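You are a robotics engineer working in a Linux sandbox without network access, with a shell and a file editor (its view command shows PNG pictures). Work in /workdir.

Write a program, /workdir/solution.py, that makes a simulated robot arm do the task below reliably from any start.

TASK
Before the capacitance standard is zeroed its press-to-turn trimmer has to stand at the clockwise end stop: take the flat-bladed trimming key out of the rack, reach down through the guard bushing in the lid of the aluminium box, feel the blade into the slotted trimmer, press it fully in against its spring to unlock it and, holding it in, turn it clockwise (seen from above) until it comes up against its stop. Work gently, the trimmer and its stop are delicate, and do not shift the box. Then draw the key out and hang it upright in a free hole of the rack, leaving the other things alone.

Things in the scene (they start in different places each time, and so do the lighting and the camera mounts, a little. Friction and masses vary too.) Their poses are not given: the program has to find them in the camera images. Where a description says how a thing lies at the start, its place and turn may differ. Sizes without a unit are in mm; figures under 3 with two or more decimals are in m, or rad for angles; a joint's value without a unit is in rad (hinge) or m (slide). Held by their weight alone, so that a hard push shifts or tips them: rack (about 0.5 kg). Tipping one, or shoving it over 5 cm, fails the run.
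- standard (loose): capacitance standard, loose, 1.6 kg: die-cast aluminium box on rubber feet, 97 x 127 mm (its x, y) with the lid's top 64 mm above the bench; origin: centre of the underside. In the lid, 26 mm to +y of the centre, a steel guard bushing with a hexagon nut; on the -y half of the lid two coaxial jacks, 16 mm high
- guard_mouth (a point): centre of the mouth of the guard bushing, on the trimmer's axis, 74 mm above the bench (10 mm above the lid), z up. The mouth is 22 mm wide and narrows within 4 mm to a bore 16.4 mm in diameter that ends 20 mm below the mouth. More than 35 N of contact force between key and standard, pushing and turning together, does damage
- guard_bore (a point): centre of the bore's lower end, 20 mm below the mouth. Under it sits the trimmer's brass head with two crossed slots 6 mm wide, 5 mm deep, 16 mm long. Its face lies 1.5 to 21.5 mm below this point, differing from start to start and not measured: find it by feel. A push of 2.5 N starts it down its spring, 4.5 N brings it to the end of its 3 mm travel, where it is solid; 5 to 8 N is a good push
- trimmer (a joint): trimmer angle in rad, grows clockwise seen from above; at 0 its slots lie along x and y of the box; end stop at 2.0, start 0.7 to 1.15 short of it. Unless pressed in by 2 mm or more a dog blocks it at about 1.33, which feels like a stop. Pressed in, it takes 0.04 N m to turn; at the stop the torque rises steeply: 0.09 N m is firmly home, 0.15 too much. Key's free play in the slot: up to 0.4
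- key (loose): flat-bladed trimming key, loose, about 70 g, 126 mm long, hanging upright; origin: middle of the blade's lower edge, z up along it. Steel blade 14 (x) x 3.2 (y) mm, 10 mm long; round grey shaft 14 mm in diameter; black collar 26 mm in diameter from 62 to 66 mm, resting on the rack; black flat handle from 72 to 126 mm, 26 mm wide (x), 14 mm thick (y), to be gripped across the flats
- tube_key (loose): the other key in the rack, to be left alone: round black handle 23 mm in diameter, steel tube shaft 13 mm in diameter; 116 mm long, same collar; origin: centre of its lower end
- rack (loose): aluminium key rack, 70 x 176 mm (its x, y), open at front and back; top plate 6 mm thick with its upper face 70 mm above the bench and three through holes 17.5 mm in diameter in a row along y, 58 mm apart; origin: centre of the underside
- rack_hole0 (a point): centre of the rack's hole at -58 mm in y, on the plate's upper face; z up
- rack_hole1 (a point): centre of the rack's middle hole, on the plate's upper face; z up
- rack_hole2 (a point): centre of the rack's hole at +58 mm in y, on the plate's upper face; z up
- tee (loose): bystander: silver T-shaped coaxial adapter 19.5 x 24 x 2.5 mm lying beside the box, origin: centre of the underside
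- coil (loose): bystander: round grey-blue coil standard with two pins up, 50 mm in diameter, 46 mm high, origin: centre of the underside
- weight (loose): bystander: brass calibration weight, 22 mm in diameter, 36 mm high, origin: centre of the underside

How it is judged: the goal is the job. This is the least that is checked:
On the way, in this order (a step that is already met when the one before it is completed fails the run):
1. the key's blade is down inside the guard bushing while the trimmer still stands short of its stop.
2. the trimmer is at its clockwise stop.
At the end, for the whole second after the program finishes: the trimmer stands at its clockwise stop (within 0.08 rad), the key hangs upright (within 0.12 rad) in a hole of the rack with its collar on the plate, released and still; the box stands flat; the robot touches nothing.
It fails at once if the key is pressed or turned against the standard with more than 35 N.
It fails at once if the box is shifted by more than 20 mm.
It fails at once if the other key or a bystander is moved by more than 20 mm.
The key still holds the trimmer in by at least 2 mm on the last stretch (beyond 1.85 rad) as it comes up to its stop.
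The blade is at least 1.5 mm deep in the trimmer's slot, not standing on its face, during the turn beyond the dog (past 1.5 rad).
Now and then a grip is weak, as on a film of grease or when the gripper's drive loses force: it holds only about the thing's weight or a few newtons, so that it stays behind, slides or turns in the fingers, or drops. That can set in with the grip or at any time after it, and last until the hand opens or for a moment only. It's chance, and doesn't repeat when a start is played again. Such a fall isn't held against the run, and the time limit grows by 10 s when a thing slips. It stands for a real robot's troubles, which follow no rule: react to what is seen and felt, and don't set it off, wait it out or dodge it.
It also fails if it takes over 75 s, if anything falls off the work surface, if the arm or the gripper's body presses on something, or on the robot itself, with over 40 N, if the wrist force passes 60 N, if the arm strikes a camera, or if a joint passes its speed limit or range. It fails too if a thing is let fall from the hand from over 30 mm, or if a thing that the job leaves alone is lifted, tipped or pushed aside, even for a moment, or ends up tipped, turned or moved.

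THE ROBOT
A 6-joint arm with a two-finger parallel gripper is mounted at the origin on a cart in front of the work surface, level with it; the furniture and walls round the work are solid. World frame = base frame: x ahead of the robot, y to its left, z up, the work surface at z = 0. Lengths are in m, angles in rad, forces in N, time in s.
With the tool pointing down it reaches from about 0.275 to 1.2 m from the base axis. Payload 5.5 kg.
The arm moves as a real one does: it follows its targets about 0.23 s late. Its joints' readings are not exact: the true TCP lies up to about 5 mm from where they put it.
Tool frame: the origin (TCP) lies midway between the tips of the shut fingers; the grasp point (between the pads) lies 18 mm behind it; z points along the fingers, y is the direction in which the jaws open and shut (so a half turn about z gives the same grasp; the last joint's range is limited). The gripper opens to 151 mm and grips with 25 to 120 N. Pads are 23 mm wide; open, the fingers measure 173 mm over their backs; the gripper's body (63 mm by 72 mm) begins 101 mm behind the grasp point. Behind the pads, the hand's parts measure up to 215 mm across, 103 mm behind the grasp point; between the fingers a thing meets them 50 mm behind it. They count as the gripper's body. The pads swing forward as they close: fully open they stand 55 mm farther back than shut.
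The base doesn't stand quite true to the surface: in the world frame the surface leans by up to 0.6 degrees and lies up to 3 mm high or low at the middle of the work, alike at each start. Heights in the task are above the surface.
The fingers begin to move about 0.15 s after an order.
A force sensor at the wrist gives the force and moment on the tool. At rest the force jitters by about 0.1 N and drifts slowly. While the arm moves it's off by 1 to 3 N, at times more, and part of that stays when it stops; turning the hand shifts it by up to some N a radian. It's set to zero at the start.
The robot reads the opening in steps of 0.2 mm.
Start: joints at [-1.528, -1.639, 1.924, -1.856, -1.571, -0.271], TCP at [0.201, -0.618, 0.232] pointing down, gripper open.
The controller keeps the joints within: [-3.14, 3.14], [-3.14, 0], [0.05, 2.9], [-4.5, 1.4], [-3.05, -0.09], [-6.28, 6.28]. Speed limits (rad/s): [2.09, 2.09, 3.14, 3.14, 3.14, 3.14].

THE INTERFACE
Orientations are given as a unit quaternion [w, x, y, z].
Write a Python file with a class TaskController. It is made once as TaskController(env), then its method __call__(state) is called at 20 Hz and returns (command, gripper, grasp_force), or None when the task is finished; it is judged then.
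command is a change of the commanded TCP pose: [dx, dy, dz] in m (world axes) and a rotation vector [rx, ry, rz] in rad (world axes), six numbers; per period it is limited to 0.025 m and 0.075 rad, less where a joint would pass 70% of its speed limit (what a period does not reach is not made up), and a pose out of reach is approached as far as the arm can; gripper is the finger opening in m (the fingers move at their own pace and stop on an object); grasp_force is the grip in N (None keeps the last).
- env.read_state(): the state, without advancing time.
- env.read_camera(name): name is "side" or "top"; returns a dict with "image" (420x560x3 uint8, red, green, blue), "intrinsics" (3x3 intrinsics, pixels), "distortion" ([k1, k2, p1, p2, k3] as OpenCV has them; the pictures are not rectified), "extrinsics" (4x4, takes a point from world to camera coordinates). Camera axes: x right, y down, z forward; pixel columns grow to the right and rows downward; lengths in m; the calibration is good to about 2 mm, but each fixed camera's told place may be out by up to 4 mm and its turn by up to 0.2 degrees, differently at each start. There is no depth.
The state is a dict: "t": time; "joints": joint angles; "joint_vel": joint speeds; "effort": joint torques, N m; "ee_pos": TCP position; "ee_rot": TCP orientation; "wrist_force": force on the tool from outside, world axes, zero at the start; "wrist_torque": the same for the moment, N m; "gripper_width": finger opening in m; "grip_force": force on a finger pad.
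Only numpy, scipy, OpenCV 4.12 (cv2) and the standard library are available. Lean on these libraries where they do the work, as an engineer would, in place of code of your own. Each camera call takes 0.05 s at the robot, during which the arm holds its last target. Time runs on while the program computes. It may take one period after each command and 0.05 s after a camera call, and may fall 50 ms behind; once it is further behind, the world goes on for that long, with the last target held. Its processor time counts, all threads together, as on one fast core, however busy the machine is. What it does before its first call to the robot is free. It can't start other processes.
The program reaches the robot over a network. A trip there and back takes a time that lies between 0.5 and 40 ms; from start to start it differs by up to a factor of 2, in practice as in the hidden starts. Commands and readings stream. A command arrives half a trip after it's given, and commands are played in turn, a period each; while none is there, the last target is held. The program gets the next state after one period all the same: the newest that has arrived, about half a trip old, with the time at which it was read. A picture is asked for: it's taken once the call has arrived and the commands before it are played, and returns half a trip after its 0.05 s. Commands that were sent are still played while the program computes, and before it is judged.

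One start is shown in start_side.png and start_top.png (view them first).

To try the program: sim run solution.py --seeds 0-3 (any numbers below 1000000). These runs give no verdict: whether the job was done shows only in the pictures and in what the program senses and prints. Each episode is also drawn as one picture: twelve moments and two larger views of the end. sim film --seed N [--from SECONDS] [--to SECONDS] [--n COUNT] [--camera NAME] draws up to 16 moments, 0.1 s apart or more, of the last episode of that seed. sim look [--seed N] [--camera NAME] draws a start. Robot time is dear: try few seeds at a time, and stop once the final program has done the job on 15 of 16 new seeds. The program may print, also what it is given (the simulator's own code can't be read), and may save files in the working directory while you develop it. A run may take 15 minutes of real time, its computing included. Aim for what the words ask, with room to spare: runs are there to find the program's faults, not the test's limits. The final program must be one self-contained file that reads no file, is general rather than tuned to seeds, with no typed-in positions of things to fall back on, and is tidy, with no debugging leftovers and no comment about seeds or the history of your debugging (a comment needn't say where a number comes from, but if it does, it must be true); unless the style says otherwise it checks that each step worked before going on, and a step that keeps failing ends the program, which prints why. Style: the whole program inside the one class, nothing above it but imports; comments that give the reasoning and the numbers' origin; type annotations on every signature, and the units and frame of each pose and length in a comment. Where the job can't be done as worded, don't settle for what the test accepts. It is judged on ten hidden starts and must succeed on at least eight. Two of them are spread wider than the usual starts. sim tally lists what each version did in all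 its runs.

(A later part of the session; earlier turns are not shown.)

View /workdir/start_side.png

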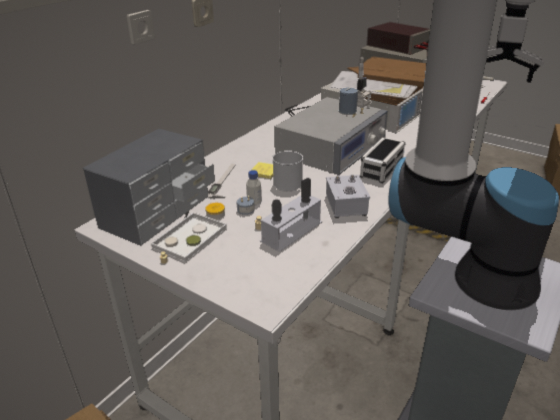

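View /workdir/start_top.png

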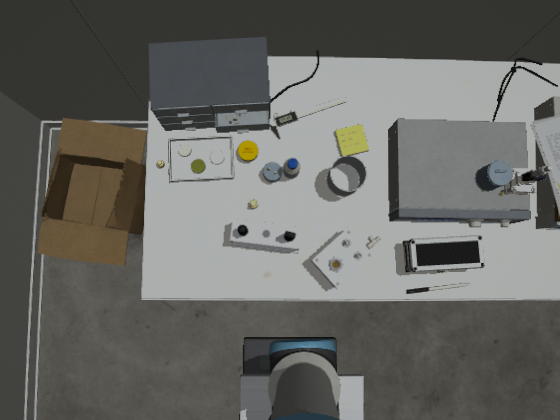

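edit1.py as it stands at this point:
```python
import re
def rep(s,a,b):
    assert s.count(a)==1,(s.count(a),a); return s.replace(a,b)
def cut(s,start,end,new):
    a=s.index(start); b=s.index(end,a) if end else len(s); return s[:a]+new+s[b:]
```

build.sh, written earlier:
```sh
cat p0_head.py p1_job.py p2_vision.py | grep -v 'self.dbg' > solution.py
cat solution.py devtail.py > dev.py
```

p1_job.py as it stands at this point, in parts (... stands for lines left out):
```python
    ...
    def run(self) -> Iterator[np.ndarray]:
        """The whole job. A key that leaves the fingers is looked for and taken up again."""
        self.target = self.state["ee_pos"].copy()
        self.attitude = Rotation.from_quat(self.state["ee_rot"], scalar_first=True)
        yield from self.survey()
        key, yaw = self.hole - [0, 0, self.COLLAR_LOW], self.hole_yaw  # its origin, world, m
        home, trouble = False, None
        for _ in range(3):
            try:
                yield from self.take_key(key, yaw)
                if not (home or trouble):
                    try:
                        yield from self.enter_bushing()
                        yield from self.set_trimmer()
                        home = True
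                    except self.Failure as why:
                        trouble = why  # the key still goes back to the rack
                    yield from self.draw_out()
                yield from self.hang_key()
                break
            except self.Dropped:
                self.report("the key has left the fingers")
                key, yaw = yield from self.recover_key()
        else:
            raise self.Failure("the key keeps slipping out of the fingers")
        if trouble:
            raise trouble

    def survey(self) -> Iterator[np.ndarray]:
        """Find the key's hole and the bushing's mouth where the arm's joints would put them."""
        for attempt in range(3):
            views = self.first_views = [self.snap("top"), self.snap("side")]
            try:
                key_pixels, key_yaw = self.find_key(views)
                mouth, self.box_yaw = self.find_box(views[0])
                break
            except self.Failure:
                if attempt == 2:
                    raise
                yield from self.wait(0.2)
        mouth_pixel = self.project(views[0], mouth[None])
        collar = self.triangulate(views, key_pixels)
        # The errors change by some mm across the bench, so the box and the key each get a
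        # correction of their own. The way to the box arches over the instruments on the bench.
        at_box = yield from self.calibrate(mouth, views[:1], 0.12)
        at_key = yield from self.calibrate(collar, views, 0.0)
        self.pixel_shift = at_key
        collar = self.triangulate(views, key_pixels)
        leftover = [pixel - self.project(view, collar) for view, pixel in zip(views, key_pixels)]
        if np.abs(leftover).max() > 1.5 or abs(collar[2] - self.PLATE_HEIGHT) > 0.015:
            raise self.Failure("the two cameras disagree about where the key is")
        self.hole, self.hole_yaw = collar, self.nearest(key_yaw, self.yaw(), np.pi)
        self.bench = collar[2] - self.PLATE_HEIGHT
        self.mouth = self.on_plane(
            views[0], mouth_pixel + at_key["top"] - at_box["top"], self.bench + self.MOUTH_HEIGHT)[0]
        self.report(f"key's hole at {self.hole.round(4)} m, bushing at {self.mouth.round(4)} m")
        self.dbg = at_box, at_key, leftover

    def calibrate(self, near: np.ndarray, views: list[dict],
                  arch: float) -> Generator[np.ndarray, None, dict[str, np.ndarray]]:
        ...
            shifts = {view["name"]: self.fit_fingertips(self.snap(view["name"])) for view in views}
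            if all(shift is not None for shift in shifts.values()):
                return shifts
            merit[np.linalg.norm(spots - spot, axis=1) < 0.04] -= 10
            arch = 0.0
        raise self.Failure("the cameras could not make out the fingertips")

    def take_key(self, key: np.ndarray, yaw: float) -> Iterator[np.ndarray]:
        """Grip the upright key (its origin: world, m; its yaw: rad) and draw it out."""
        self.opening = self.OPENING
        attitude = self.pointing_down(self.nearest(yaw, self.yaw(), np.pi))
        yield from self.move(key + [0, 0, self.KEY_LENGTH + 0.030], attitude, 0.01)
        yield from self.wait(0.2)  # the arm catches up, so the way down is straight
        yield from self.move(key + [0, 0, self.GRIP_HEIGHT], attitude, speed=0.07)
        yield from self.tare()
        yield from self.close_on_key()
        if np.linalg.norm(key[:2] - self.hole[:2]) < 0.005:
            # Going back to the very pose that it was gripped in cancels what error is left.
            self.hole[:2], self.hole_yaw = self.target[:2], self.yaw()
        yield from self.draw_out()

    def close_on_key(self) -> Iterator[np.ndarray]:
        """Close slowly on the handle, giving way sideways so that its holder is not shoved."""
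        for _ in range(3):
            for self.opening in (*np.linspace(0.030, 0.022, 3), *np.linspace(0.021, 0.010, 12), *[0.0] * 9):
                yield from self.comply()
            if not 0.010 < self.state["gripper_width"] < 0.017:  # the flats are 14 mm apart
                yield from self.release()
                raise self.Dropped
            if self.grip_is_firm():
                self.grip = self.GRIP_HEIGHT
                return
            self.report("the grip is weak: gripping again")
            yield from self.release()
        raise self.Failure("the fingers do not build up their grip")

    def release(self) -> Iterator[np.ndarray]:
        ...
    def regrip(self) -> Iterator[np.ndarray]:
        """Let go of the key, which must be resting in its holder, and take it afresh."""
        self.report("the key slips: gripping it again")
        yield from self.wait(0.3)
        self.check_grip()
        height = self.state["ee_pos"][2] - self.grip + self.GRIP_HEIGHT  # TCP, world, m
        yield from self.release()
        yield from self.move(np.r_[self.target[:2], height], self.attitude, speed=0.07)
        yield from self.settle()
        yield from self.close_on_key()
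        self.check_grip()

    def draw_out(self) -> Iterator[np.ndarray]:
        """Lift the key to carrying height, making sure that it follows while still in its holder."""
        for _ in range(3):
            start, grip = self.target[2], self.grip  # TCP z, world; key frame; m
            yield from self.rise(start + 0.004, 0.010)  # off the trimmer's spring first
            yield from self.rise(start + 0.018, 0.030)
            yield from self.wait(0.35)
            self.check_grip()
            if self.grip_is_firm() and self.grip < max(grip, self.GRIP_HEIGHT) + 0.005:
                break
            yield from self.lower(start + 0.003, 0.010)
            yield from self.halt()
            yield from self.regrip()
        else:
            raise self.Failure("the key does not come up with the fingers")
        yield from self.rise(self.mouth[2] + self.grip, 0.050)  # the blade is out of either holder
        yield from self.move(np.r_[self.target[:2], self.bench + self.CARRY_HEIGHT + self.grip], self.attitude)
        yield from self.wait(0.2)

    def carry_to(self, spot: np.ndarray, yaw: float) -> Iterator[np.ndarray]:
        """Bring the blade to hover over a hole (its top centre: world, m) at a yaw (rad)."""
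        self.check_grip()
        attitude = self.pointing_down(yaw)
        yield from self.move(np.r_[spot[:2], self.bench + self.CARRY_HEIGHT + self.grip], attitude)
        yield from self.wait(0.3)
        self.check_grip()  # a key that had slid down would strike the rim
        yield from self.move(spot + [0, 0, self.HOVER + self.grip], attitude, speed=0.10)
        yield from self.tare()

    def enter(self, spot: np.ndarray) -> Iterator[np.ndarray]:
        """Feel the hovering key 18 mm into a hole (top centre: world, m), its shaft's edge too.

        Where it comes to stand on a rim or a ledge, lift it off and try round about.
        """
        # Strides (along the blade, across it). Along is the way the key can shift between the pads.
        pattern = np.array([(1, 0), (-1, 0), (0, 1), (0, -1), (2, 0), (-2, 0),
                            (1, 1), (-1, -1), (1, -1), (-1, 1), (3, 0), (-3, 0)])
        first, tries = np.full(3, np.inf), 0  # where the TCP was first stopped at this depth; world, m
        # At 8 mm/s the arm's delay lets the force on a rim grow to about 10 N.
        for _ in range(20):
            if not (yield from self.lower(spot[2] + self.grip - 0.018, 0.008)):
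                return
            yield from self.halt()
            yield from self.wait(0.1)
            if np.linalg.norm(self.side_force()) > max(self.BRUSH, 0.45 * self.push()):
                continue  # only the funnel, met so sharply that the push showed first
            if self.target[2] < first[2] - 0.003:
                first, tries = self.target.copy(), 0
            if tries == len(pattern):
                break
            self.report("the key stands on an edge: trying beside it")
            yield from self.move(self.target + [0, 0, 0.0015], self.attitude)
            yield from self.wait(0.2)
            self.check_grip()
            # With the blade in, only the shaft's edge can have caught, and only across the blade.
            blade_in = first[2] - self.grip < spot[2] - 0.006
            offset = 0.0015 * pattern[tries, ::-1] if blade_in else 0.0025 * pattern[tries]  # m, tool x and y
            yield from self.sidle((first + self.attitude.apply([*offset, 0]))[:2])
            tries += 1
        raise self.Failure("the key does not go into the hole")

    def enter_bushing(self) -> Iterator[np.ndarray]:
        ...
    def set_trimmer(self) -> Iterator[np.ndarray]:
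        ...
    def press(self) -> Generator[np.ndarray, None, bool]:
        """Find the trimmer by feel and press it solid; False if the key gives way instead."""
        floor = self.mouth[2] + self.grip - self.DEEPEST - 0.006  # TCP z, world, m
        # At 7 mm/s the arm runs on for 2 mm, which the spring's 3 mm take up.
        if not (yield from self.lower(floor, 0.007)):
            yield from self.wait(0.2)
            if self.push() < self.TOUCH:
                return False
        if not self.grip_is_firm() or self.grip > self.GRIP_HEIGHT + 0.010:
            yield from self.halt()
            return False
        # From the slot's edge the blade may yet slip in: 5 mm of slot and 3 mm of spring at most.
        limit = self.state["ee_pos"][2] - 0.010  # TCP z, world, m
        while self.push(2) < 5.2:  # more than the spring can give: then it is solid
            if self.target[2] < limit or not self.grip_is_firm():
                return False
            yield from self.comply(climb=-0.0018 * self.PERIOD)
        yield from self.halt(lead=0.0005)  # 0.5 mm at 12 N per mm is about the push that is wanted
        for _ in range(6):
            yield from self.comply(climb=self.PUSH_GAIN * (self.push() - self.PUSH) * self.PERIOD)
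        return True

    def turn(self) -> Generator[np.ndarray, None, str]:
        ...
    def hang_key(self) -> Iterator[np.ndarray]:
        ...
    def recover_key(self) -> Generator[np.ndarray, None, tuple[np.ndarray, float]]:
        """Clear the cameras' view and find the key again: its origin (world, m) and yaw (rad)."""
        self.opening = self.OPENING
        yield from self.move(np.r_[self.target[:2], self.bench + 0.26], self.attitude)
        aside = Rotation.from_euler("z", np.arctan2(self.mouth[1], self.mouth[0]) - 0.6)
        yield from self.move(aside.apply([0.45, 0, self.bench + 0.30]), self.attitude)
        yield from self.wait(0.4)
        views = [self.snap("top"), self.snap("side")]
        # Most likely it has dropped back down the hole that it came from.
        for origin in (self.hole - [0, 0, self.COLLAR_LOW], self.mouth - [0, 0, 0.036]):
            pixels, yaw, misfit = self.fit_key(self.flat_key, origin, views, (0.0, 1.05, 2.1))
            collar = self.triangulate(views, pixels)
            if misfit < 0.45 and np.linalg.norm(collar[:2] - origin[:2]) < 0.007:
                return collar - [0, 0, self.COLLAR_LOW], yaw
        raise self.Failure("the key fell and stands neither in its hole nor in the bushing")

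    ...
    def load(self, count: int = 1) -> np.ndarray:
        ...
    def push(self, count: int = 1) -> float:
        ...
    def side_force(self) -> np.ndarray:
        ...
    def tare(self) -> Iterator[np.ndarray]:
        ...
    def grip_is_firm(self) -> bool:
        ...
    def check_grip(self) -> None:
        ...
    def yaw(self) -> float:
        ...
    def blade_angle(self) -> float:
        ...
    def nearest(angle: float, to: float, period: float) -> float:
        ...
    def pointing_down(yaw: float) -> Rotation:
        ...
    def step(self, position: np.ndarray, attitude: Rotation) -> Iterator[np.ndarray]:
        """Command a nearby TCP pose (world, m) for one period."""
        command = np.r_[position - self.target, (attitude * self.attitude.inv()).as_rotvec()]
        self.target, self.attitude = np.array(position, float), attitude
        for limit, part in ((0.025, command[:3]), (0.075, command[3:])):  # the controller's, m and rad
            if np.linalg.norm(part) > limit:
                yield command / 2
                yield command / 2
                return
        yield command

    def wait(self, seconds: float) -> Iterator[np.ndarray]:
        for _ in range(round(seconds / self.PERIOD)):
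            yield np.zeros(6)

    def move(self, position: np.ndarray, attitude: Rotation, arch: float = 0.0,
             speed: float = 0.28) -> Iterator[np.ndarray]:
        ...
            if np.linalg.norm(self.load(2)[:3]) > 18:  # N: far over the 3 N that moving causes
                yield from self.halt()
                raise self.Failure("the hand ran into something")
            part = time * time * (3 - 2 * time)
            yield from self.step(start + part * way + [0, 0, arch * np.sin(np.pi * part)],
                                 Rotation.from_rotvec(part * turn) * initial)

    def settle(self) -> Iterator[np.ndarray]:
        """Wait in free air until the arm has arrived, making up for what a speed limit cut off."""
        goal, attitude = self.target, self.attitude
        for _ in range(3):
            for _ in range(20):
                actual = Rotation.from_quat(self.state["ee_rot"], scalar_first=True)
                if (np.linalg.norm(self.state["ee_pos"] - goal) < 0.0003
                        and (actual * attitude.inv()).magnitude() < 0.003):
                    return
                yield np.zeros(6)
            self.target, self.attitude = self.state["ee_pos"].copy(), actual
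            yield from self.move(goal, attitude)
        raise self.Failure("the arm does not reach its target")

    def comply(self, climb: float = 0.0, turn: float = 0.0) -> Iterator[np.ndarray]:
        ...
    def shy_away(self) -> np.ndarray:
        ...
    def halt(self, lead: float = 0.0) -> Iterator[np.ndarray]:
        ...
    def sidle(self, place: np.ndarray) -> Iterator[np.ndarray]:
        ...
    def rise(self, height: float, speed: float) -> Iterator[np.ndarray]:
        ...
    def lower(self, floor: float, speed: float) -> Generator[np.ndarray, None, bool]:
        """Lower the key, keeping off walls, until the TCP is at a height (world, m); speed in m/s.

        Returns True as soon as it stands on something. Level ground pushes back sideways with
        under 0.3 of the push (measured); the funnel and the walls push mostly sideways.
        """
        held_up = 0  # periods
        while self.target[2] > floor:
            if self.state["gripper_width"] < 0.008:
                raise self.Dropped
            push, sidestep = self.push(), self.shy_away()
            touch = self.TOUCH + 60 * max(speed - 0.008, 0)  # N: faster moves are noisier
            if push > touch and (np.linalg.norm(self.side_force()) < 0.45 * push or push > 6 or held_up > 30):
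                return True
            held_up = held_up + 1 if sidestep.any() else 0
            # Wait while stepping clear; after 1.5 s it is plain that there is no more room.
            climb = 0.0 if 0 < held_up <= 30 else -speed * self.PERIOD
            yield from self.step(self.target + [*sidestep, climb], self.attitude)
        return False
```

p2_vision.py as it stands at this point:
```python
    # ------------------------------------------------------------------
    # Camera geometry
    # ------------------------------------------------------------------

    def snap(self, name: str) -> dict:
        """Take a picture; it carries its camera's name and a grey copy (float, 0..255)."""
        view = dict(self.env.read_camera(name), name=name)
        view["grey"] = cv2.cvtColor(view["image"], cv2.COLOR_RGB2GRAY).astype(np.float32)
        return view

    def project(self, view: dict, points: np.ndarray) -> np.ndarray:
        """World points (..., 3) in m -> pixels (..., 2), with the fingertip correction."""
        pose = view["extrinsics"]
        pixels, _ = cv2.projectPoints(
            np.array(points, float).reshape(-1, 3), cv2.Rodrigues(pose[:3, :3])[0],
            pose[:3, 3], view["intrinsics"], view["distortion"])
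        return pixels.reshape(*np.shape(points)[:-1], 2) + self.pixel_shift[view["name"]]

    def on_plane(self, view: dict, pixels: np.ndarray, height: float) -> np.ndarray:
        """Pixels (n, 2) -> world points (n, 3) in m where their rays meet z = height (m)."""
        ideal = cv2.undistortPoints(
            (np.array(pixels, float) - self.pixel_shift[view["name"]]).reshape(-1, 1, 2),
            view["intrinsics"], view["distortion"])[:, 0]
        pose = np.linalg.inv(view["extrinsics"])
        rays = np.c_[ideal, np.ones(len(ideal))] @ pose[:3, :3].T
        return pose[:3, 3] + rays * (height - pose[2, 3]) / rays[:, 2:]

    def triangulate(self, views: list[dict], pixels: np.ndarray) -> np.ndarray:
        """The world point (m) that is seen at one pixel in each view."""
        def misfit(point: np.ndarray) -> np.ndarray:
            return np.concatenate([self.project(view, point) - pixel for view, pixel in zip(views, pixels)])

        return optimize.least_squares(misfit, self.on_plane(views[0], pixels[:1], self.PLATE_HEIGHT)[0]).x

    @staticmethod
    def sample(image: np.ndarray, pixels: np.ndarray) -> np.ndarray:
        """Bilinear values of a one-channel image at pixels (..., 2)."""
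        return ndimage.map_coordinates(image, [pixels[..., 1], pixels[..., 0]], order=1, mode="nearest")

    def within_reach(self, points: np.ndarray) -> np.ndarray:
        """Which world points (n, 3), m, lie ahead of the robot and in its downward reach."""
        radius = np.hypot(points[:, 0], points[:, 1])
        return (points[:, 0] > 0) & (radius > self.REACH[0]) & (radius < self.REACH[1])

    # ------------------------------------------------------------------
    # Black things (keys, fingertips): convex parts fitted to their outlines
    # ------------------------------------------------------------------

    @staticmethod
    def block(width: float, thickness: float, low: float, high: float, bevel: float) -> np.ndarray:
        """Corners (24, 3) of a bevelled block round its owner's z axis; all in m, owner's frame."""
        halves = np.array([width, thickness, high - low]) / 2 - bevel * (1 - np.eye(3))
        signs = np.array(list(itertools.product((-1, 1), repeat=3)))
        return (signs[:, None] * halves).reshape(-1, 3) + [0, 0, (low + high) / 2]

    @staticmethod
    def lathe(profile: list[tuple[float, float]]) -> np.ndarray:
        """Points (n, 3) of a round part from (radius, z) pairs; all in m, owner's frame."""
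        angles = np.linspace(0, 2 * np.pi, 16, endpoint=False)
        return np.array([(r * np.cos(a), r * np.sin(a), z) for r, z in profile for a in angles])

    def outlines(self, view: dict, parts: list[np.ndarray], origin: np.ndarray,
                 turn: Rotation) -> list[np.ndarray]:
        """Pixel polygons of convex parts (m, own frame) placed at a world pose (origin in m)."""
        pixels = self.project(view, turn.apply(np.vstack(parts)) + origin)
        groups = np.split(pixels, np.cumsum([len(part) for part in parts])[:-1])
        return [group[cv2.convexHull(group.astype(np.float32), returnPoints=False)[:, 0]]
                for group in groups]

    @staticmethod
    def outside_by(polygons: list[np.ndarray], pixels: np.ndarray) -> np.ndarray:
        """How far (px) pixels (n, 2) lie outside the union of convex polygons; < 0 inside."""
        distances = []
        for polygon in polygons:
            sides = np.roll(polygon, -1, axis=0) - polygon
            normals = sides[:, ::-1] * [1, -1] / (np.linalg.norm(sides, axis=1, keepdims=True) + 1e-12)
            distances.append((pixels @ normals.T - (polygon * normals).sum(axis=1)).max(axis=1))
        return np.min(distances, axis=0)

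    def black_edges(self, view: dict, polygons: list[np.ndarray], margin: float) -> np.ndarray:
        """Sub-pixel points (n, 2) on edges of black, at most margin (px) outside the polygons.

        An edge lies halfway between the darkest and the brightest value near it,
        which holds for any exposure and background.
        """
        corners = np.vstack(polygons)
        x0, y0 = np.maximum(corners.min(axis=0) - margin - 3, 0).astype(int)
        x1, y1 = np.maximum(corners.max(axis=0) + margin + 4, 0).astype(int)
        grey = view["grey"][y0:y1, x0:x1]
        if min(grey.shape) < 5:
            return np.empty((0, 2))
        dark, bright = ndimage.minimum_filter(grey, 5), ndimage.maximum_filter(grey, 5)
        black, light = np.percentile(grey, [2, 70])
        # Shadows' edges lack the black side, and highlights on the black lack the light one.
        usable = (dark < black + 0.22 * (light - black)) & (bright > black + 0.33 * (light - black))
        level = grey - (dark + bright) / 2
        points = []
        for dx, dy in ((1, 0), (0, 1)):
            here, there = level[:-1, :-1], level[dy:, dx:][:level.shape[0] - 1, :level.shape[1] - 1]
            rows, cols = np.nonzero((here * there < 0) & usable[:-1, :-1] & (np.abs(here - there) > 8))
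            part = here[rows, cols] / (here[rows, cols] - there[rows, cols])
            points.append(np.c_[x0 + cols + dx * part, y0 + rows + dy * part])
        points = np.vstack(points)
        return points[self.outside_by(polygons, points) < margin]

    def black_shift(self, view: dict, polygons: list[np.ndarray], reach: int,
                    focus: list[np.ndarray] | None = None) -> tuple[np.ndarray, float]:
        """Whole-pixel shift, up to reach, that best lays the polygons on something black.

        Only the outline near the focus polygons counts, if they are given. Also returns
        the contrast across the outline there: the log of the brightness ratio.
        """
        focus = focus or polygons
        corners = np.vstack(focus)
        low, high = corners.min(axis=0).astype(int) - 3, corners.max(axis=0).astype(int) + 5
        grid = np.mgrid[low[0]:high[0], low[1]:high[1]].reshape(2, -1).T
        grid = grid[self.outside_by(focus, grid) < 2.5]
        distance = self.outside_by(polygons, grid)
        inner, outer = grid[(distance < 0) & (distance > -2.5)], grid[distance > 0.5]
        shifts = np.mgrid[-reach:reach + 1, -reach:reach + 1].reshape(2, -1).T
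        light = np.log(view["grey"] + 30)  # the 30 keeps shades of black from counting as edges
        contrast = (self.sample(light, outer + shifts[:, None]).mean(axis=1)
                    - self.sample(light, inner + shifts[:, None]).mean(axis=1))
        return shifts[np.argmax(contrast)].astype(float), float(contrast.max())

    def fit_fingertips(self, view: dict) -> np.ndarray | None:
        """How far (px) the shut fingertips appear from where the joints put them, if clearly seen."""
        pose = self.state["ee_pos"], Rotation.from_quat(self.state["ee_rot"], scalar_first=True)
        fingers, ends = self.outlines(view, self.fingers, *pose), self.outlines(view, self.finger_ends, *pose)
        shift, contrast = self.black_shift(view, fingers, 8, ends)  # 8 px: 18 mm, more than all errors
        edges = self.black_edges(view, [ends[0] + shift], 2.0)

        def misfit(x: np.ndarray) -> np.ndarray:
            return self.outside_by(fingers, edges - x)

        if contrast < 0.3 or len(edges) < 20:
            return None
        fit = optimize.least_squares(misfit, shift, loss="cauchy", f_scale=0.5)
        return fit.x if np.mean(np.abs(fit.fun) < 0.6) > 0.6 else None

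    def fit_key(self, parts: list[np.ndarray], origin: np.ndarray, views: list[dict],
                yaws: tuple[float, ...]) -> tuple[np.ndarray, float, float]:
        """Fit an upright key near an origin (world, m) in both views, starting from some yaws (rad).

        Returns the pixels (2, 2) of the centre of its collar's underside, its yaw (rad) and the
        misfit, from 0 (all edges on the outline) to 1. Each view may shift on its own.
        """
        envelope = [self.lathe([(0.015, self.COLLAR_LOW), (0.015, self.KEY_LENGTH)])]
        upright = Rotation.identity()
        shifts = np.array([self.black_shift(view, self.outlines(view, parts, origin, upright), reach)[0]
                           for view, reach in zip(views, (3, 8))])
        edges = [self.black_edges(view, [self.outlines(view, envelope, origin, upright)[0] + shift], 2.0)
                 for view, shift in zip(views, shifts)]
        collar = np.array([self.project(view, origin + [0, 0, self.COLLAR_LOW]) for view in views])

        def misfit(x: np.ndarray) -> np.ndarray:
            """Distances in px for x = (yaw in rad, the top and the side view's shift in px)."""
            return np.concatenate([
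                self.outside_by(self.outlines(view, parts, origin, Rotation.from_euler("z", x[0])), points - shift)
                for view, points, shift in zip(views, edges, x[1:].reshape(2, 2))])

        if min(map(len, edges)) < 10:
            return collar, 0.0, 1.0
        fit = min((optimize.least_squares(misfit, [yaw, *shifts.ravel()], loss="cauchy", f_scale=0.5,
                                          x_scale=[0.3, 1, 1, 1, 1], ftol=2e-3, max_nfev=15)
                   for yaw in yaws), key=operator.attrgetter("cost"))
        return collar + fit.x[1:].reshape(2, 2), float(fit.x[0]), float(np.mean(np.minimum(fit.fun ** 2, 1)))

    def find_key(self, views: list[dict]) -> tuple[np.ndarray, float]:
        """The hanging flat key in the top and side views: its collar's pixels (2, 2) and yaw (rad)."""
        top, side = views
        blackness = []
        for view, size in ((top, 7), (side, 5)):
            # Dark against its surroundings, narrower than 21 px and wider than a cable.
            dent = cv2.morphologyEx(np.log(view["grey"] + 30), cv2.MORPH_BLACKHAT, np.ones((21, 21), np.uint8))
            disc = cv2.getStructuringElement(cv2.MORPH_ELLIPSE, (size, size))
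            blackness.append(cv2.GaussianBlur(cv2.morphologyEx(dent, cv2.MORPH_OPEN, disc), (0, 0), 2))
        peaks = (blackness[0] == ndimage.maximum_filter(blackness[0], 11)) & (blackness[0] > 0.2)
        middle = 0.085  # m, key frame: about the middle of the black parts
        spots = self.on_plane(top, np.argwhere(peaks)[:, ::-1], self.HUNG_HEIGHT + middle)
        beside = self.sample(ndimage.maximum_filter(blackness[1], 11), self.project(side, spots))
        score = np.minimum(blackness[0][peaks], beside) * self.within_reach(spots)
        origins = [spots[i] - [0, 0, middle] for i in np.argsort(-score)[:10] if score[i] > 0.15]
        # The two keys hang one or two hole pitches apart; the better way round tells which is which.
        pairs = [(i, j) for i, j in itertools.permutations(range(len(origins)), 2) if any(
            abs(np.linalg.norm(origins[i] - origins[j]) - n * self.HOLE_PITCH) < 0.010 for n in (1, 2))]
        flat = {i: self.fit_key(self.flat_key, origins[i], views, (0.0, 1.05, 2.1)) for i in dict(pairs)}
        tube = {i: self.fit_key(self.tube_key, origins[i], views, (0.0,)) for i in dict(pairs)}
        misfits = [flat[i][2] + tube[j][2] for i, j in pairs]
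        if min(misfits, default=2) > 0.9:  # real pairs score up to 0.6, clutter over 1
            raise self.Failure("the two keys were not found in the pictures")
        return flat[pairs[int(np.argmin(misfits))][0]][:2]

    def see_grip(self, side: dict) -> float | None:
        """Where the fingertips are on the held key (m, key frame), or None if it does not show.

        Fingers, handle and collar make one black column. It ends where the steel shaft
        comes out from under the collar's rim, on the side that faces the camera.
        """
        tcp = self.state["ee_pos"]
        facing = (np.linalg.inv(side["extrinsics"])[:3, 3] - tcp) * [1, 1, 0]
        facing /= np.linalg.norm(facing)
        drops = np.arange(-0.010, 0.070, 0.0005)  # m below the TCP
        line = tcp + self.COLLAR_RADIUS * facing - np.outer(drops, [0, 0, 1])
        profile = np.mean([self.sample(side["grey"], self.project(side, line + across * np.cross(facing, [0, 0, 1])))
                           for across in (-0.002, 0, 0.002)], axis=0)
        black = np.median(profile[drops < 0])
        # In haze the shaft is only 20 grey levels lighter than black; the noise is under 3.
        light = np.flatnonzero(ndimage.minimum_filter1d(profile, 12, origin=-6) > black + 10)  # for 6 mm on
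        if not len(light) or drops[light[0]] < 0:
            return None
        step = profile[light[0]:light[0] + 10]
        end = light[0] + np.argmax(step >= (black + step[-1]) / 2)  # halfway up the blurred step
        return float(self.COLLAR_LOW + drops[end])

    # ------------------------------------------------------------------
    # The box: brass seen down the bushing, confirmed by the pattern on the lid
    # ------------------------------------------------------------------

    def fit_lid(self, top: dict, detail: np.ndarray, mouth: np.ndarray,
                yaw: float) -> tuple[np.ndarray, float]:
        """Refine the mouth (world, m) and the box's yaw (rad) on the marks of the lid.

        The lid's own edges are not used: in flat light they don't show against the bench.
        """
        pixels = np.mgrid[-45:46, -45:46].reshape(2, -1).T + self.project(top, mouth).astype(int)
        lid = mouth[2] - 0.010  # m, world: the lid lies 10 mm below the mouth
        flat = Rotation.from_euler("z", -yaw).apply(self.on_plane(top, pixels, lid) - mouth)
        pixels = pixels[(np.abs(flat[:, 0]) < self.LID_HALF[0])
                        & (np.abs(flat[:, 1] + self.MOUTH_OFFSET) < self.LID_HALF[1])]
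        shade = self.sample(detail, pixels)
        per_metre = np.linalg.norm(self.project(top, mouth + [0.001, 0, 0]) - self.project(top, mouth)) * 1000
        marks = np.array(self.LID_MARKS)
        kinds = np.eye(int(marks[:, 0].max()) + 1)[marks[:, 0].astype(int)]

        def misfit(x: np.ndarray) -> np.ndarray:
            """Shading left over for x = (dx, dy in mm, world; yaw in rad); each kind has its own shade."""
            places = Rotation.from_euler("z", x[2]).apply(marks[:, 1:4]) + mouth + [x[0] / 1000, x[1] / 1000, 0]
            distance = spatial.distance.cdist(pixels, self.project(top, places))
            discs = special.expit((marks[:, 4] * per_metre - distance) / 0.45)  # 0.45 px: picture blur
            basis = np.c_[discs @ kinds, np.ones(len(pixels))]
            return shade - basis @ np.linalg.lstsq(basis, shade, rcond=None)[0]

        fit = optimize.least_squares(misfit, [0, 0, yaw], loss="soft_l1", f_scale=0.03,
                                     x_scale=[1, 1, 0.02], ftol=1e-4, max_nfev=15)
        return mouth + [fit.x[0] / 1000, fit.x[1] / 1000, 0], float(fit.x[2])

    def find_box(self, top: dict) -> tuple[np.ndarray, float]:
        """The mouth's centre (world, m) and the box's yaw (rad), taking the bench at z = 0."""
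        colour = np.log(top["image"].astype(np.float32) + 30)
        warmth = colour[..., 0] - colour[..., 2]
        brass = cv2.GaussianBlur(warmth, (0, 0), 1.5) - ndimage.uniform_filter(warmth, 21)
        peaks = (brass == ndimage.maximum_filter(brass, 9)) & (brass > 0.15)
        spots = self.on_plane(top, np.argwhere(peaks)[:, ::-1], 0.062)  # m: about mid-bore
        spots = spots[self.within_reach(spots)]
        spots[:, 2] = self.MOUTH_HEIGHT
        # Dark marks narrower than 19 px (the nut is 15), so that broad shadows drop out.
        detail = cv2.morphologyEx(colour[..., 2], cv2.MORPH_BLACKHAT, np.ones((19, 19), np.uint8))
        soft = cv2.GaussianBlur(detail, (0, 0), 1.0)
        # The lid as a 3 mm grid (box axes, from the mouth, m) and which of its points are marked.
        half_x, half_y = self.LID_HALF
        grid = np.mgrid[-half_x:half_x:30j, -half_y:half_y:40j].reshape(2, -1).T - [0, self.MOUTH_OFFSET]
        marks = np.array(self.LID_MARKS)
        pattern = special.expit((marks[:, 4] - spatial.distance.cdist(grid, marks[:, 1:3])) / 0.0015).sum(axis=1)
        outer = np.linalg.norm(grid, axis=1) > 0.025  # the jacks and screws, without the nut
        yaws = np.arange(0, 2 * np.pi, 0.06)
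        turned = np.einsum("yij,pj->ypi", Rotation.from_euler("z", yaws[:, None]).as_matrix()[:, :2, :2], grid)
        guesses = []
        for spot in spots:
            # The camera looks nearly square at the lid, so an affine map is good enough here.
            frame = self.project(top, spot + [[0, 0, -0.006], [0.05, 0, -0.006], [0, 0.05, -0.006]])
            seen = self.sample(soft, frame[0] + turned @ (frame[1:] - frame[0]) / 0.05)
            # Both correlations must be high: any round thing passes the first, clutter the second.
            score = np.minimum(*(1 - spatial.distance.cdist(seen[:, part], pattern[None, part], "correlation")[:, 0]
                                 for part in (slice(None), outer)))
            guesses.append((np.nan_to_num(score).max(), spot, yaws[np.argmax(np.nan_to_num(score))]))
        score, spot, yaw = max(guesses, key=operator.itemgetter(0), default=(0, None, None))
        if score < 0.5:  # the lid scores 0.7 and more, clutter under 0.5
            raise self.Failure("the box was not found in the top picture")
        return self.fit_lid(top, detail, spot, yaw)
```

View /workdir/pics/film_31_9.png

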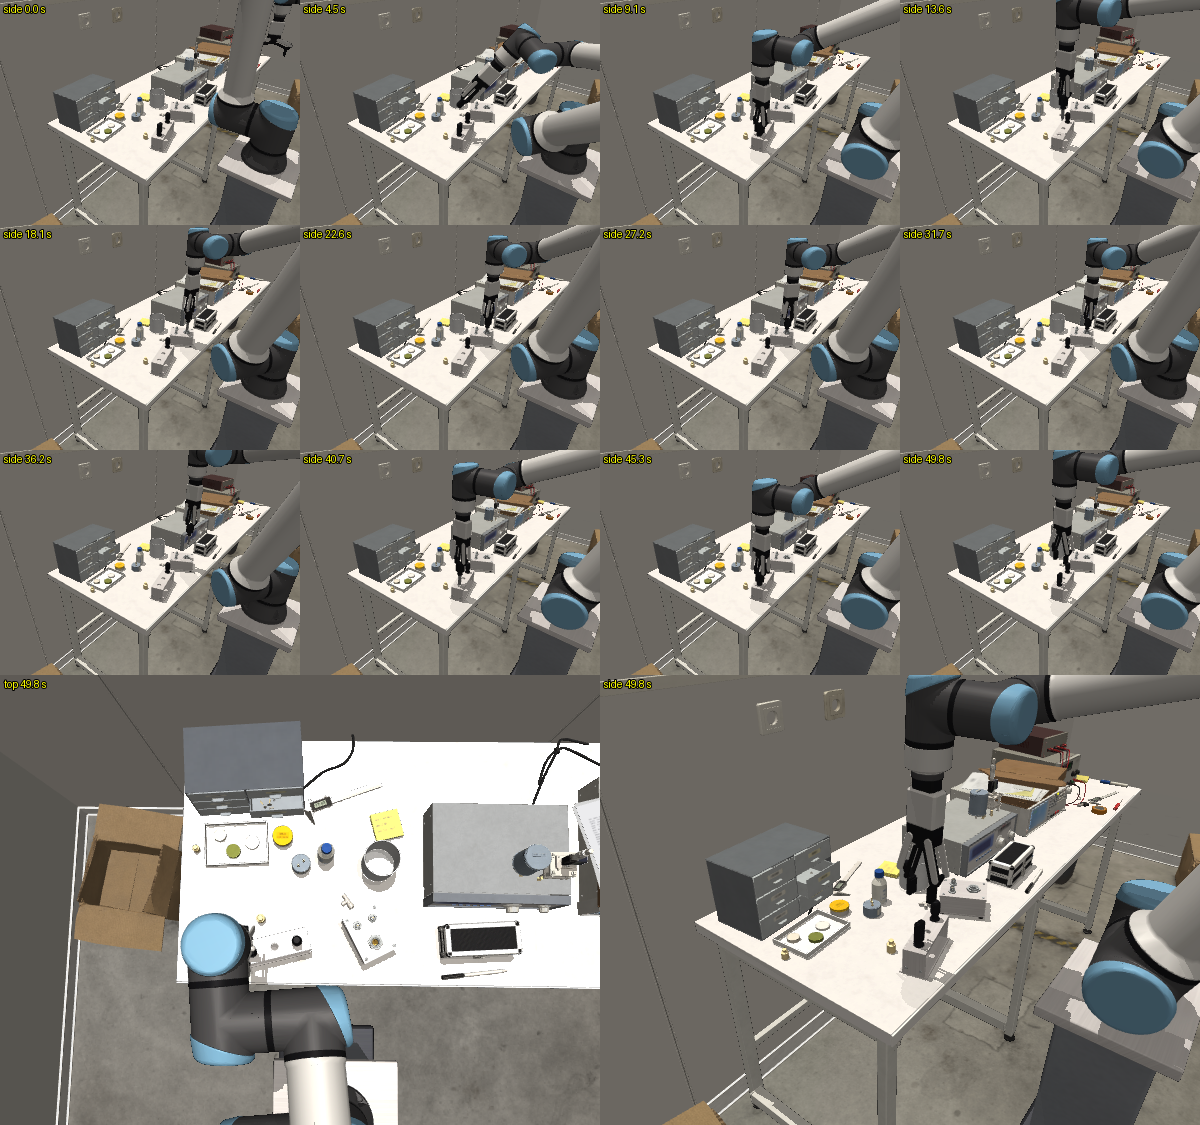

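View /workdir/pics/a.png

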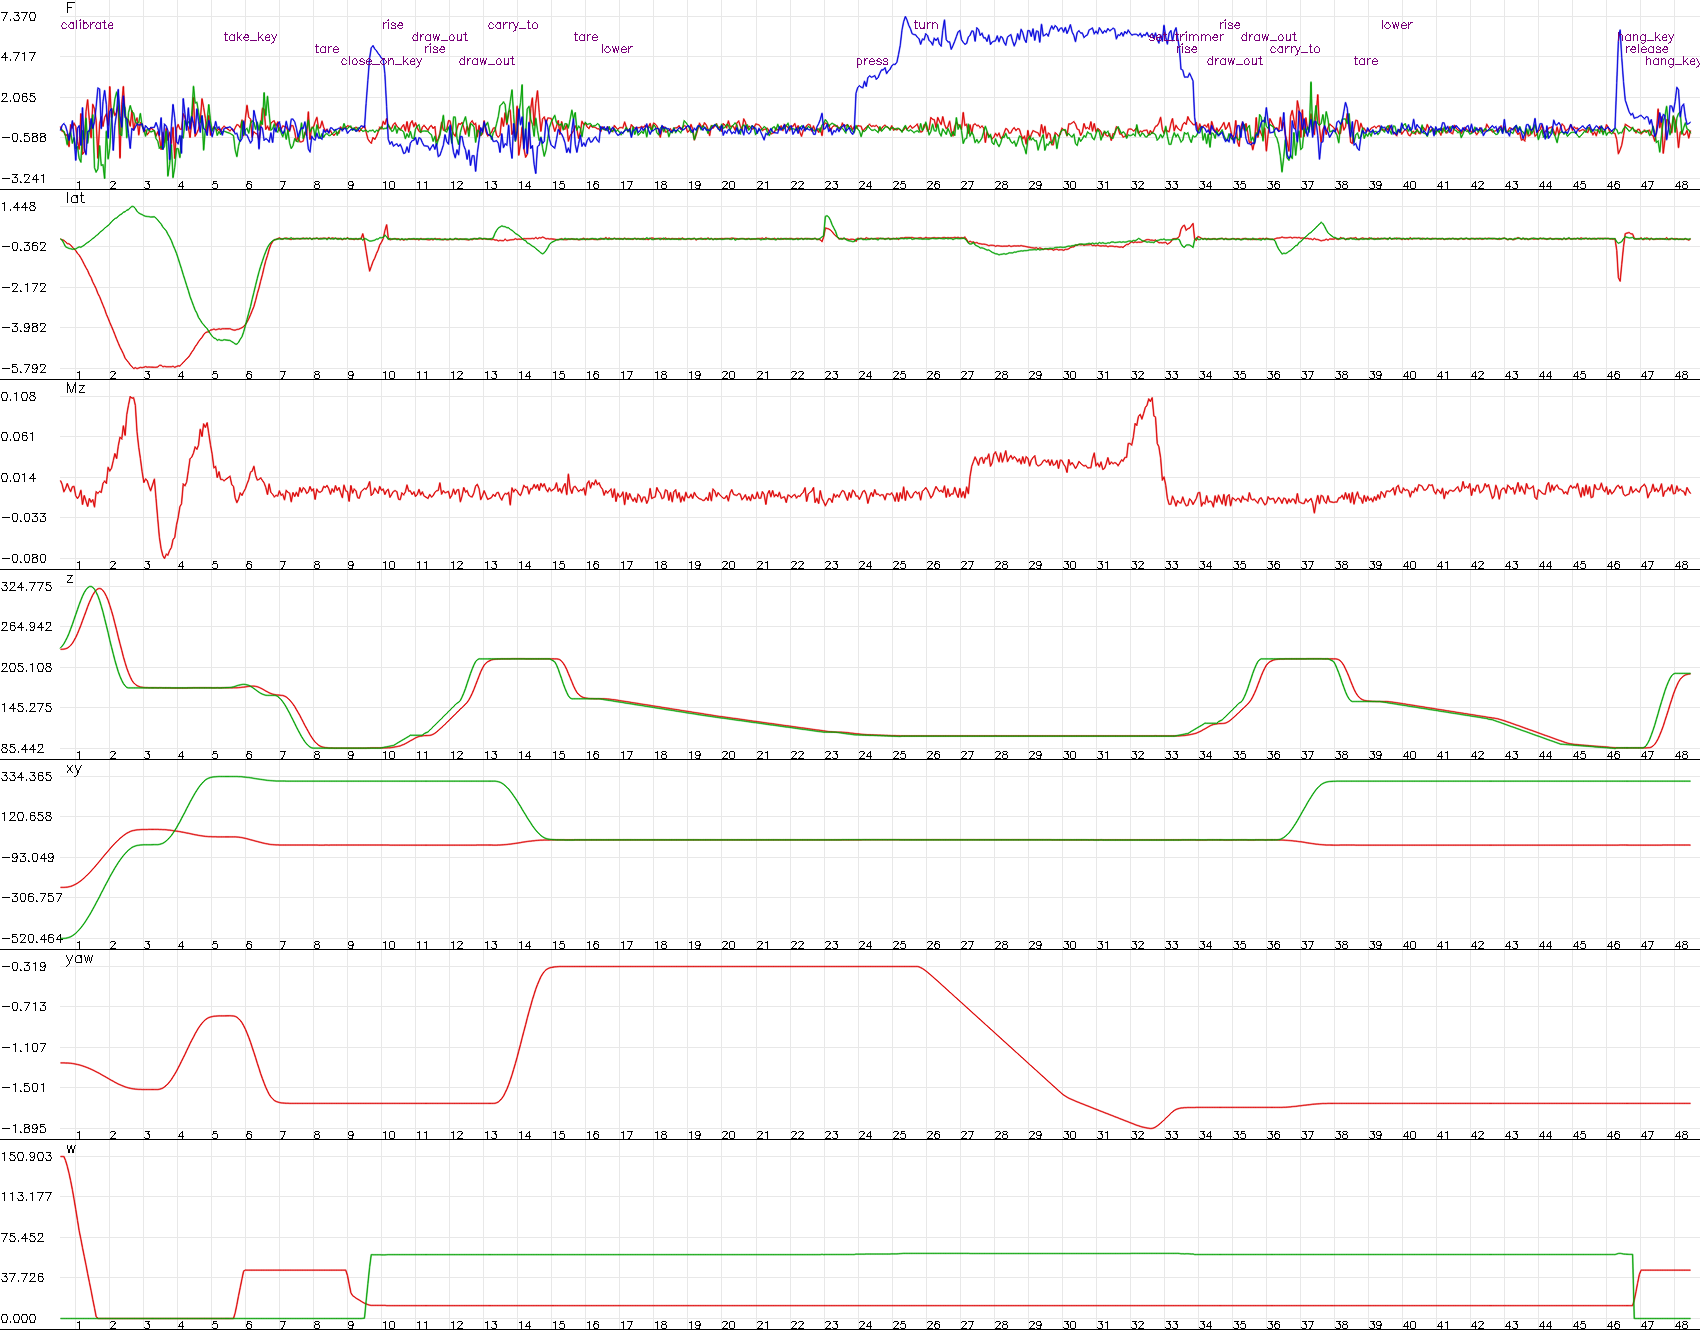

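```bash
cd /workdir; python3 - <<'E'
from edit1 import *
s=open('p1_job.py').read()
s=cut(s,"        key, yaw = self.hole - [0, 0","    def survey",'''        key, yaw = self.hole - [0, 0, self.COLLAR_LOW], self.hole_yaw  # its origin (world, m) and yaw
        turned, trouble = False, None
        for _ in range(3):
            in_rack = np.linalg.norm(key[:2] - self.hole[:2]) < self.HOLE_PITCH / 2
            if turned and in_rack:
                break
            try:
                yield from self.take_key(key, yaw)
                if in_rack:
                    # Going back to the very pose that it was gripped in cancels what error is left.
                    self.hole[:2], self.hole_yaw = self.target[:2], self.yaw()
                    yield from self.draw_out()
                if not turned:
                    try:
                        if in_rack:
                            yield from self.enter_bushing()
                        yield from self.set_trimmer()
                    except self.Failure as why:
                        trouble = why  # the key still goes back to the rack
                    turned = True
                yield from self.draw_out()
                yield from self.hang_key()
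                break
            except self.Dropped:
                self.report("the key has left the fingers")
                key, yaw = yield from self.recover_key()
        else:
            raise self.Failure("the key keeps slipping out of the fingers")
        if trouble:
            raise trouble

''')
s=cut(s,"    def take_key","    def close_on_key",'''    def take_key(self, key: np.ndarray, yaw: float) -> Iterator[np.ndarray]:
        """Grip the upright key across its flats, given its origin (world, m) and yaw (rad)."""
        self.opening = self.OPENING
        yield from self.move(key + [0, 0, self.KEY_LENGTH + 0.030], self.pointing_down(yaw), 0.01)
        yield from self.settle(0.002)
        yield from self.move(key + [0, 0, self.GRIP_HEIGHT], self.attitude, speed=0.07)
        yield from self.tare()
        yield from self.close_on_key()

''')
s=cut(s,"            start, grip = self.target[2], self.grip","        else:\n            raise self.Failure(\"the key does not come up",'''            self.check_grip()
            start, grip = self.target[2], self.grip  # TCP z, world; key frame; m
            yield from self.rise(start + 0.004, 0.010)  # off the trimmer's spring first
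            yield from self.rise(start + 0.018, 0.030)
            yield from self.wait(0.35)
            self.check_grip()
            if self.grip_is_firm() and self.grip == grip and abs(grip - self.GRIP_HEIGHT) < 0.008:
                break
            if (yield from self.lower(start + 0.001, 0.008)):
                yield from self.halt()
            yield from self.regrip()
''')
s=rep(s,'''        yield from self.wait(0.3)
        self.check_grip()  # a key''','''        yield from self.settle(0.002)
        self.check_grip()  # a key''')
s=rep(s,'''self.attitude)
        yield from self.wait(0.2)

    def carry_to''','''self.attitude)
        yield from self.settle(0.002)

    def carry_to''')
s=rep(s,'''    def settle(self) -> Iterator[np.ndarray]:
        """Wait in free air until the arm has arrived, making up for what a speed limit cut off."""''','''    def settle(self, within: float = 0.0003) -> Iterator[np.ndarray]:
        """Wait in free air until the TCP is within (m) of its target; make up what a speed limit cut off."""''')
s=rep(s,"goal) < 0.0003","goal) < within"); s=rep(s,"magnitude() < 0.003)","magnitude() < within / 0.1)")
s=rep(s,"                    return\n                yield np.zeros(6)","                    return  # so is the blade, which is less than 0.1 m from the TCP\n                yield np.zeros(6)")
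s=cut(s,"        # Most likely it has dropped","    # ------------------------------------------------------------------\n    # What the hand",'''        # It may have gone back down either hole; in the bushing its blade is 22 to 47 mm deep.
        for origin in (self.hole - [0, 0, self.COLLAR_LOW], self.mouth - [0, 0, 0.035]):
            pixels, yaw, misfit = self.fit_key(self.flat_key, origin, views, (0.0, 1.05, 2.1))
            collar = self.triangulate(views, pixels)
            if misfit < 0.45 and np.linalg.norm(collar[:2] - origin[:2]) < 0.007:
                # The hole's axis and the hand's last yaw are known better than the pictures tell them.
                yaw = self.nearest(yaw, self.yaw(), np.pi)
                return (np.r_[origin[:2], collar[2] - self.COLLAR_LOW],
                        self.yaw() if abs(yaw - self.yaw()) < 0.3 else yaw)
        raise self.Failure("the key fell and stands neither in its hole nor in the bushing")

''')
s=rep(s,'''            held_up = held_up + 1 if''','''            if push < 0.5 and not sidestep.any():
                self.no_load[3:] += 0.05 * self.load()[3:]  # nothing is touched: follow the drift
            held_up = held_up + 1 if''')
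s=rep(s,'''        for limit, part in ((0.025, command[:3]), (0.075, command[3:])):  # the controller's, m and rad
            if np.linalg.norm(part) > limit:
                yield command / 2
                yield command / 2
                return
        yield command
''','''        # The controller passes 25 mm and 0.075 rad a period and drops the rest.
        count = int(max(np.linalg.norm(command[:3]) / 0.025, np.linalg.norm(command[3:]) / 0.075)) + 1
        for _ in range(count):
            yield command / count
''').replace('"""Command a nearby TCP pose (world, m) for one period."""','"""Command a nearby TCP pose (world, m): in one period if it is near enough."""')
s=rep(s,"- 0.010  # TCP z, world, m\n        while self.push(2)","- 0.009  # TCP z, world, m\n        while self.push(2)")
open('p1_job.py','w').write(s)
s=open('p2_vision.py').read()
s=rep(s,"return float(self.COLLAR_LOW + drops[end])","return float(self.COLLAR_LOW + drops[end] + 0.001)  # on a key that had not slid it read 1 mm low")
s=rep(s,"clutter over 1","clutter about 1 and more")
open('p2_vision.py','w').write(s)
E
sh build.sh; cat > faulttail.py <<'E'

_Dev=TaskController
class TaskController(_Dev):
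    t0=None; over=False
    def __call__(s,st):
        if s.t0 is not None and not s.over and GREASE and st['gripper_width']>.01: st=dict(st,grip_force=60.)
        return super().__call__(st)
    def meddle(s,out):
        st=s.stack()
        if s.t0 is None and TRIG(s,st): s.t0=s.state['t']; print('FAULT at',s.t0)
        if s.t0 is not None and not s.over:
            if out[1]>.035 or s.state['t']-s.t0>DUR: s.over=True
            elif out[1]<W:
                if GREASE and s.state['ee_pos'][2]>LOSE(s): return out
                return out[0],W,out[2]
        return out
LOSE=lambda s:9
E
mk(){ cat dev.py faulttail.py > f_$1.py; echo "$2" >> f_$1.py; }
mk A "GREASE=1;W=.0142;DUR=99;TRIG=lambda s,st:'rise' in st"
mk B "GREASE=1;W=.0139;DUR=99;TRIG=lambda s,st:'enter' in st"
mk C "GREASE=0;W=.0139;DUR=99;TRIG=lambda s,st:'turn' in st and s.blade_angle()>1.7"
mk D "GREASE=1;W=.0142;DUR=99;LOSE=lambda s:s.mouth[2]+.1;TRIG=lambda s,st:'draw_out' in st and s.state['t']>25 and 'rise' in st and s.target[2]>s.log[-8][2][2]+.009 and s.state['ee_pos'][2]>min(l[1]['ee_pos'][2] for l in s.log[-100:])+.019"
(sim run f_A.py --seeds 11 > A.txt; sim run f_B.py --seeds 12 > B.txt; sim run f_C.py --seeds 13 > C.txt; sim run f_D.py --seeds 14 > D.txt); cat A.txt B.txt C.txt D.txt
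```

```text
seed 11: ran (56.8 s, 0.25 s of it while the program computed)
  peaks (forces smoothed over 0.04 s; joint_speed as a share of its limit): {'wrist_N': 6.96, 'joint_speed': 0.5}
  printed:
    [  5.0 s] key's hole at [0.4425 0.1199 0.0702] m, bushing at [ 0.5267 -0.1275  0.0742] m
    FAULT at 9.7083
    [ 11.0 s] the key has slid +18 mm in the fingers
    [ 13.4 s] the key slips: gripping it again
    [ 13.7 s] the key has slid -18 mm in the fingers
    [ 40.3 s] the trimmer is home, with the blade at 2.38 rad
    [ 55.4 s] done: the trimmer is at its stop and the key hangs in the rack
    /workdir/exp/e2_1799219719_1966.pkl grips [78.5, 96.0, 78.5, 78.5, 78.5, 79.5, 79.0, 79.0, 78.5, 79.0, 78.0, 79.5, 79.5, 78.5] lat {'close_on_key': 0.8, 'rise': 0.6, 'lower': 0.1, 'press': 1.0, 'turn': 0.7} {'top': [-0.7, 2.8], 'side': [-2.8, -0.7]}
    cal [[[-0.9, 2.2]], [[-0.7, 2.8], [-2.8, -0.7]]] [[0.0, 0.0], [-0.0, -0.0]]
    maxMz 0.096 F [5.2 6.1 6.9] xy-mouth [-0.2  0.4 30.5] [-0.1  0.2 30.4]
seed 11 drawn, picture: /workdir/pics/film_32_11.png
1 run
seed 12: ran (50.7 s, 0.38 s of it while the program computed)
  peaks (forces smoothed over 0.04 s; joint_speed as a share of its limit): {'wrist_N': 6.76, 'joint_speed': 0.45}
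  printed:
    [  5.1 s] key's hole at [0.4538 0.1068 0.0691] m, bushing at [ 0.4399 -0.0367  0.0731] m
    FAULT at 15.75
    [ 34.1 s] the trimmer is home, with the blade at 2.35 rad
    [ 49.3 s] done: the trimmer is at its stop and the key hangs in the rack
    /workdir/exp/e2_1799219789_1985.pkl grips [77.0, 77.0, 78.0, 77.5, 75.0, 75.0, 76.5, 78.0, 77.5, 76.5] lat {'close_on_key': 1.0, 'rise': 0.5, 'lower': 0.2, 'press': 1.1, 'turn': 1.6} {'top': [-2.3, 0.5], 'side': [-1.3, 0.7]}
    cal [[[-2.3, 0.4]], [[-2.3, 0.5], [-1.3, 0.7]]] [[-0.1, -0.2], [0.2, 0.0]]
    maxMz 0.093 F [4.6 6.  7.6] xy-mouth [-0.5  0.2 36.6] [-1.5  0.9 32.2]
seed 12 drawn, picture: /workdir/pics/film_33_12.png
1 run
seed 13: ran (53.93 s, 0.38 s of it while the program computed)
  peaks (forces smoothed over 0.04 s; joint_speed as a share of its limit): {'wrist_N': 7.03, 'joint_speed': 0.43}
  printed:
    [  5.0 s] key's hole at [0.4606 0.098  0.0675] m, bushing at [ 0.455  -0.1861  0.0715] m
    FAULT at 28.5
    [ 29.6 s] the key slips: gripping it again
    [ 31.8 s] the key has slid -5 mm in the fingers
    [ 38.4 s] the trimmer is home, with the blade at 2.33 rad
    [ 52.6 s] done: the trimmer is at its stop and the key hangs in the rack
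    /workdir/exp/e2_1799219872_2004.pkl grips [77.5, 77.5, 77.0, 76.5, 73.5, 72.5, 71.5, 73.0, 73.5, 76.0, 76.5, 76.0] lat {'close_on_key': 1.0, 'rise': 0.6, 'lower': 0.9, 'press': 1.2, 'turn': 1.9} {'top': [-2.5, -1.3], 'side': [0.6, 0.4]}
    cal [[[-1.4, -0.8]], [[-2.5, -1.3], [0.6, 0.4]]] [[0.3, 0.5], [-0.6, -0.0]]
    maxMz 0.097 F [5.1 6.3 7.4] xy-mouth [-0.3 -0.7 30.6] [-2.2  1.  29.2]
seed 13 drawn, picture: /workdir/pics/film_34_13.png
1 run
seed 14: ran (64.22 s, 0.83 s of it while the program computed)
  peaks (forces smoothed over 0.04 s; joint_speed as a share of its limit): {'wrist_N': 7.13, 'joint_speed': 0.5}
  printed:
    [  5.7 s] key's hole at [0.4351 0.2506 0.0691] m, bushing at [ 0.5297 -0.018   0.0731] m
    [ 36.9 s] the trimmer is home, with the blade at 2.34 rad
    FAULT at 38.4583
    [ 39.9 s] the key has left the fingers
    [ 62.9 s] done: the trimmer is at its stop and the key hangs in the rack
    /workdir/exp/e2_1799219974_2023.pkl grips [77.5, 77.5, 78.0, 77.5, 75.5, 76.0, 74.5, 74.5, 75.0, 76.5, 76.5, 75.5] lat {'close_on_key': 1.1, 'rise': 0.6, 'lower': 1.5, 'press': 1.2, 'turn': 1.4} {'top': [-3.3, 1.7], 'side': [-1.1, 0.9]}
    cal [[[-3.2, 0.8]], [[-3.3, 1.7], [-1.1, 0.9]]] [[-0.0, -0.1], [0.1, 0.0]]
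    maxMz 0.098 F [4.2 6.2 7.2] xy-mouth [-0.5  0.1 32.6] [-1.   0.3 28.1]
seed 14 drawn, picture: /workdir/pics/film_35_14.png
1 run
```

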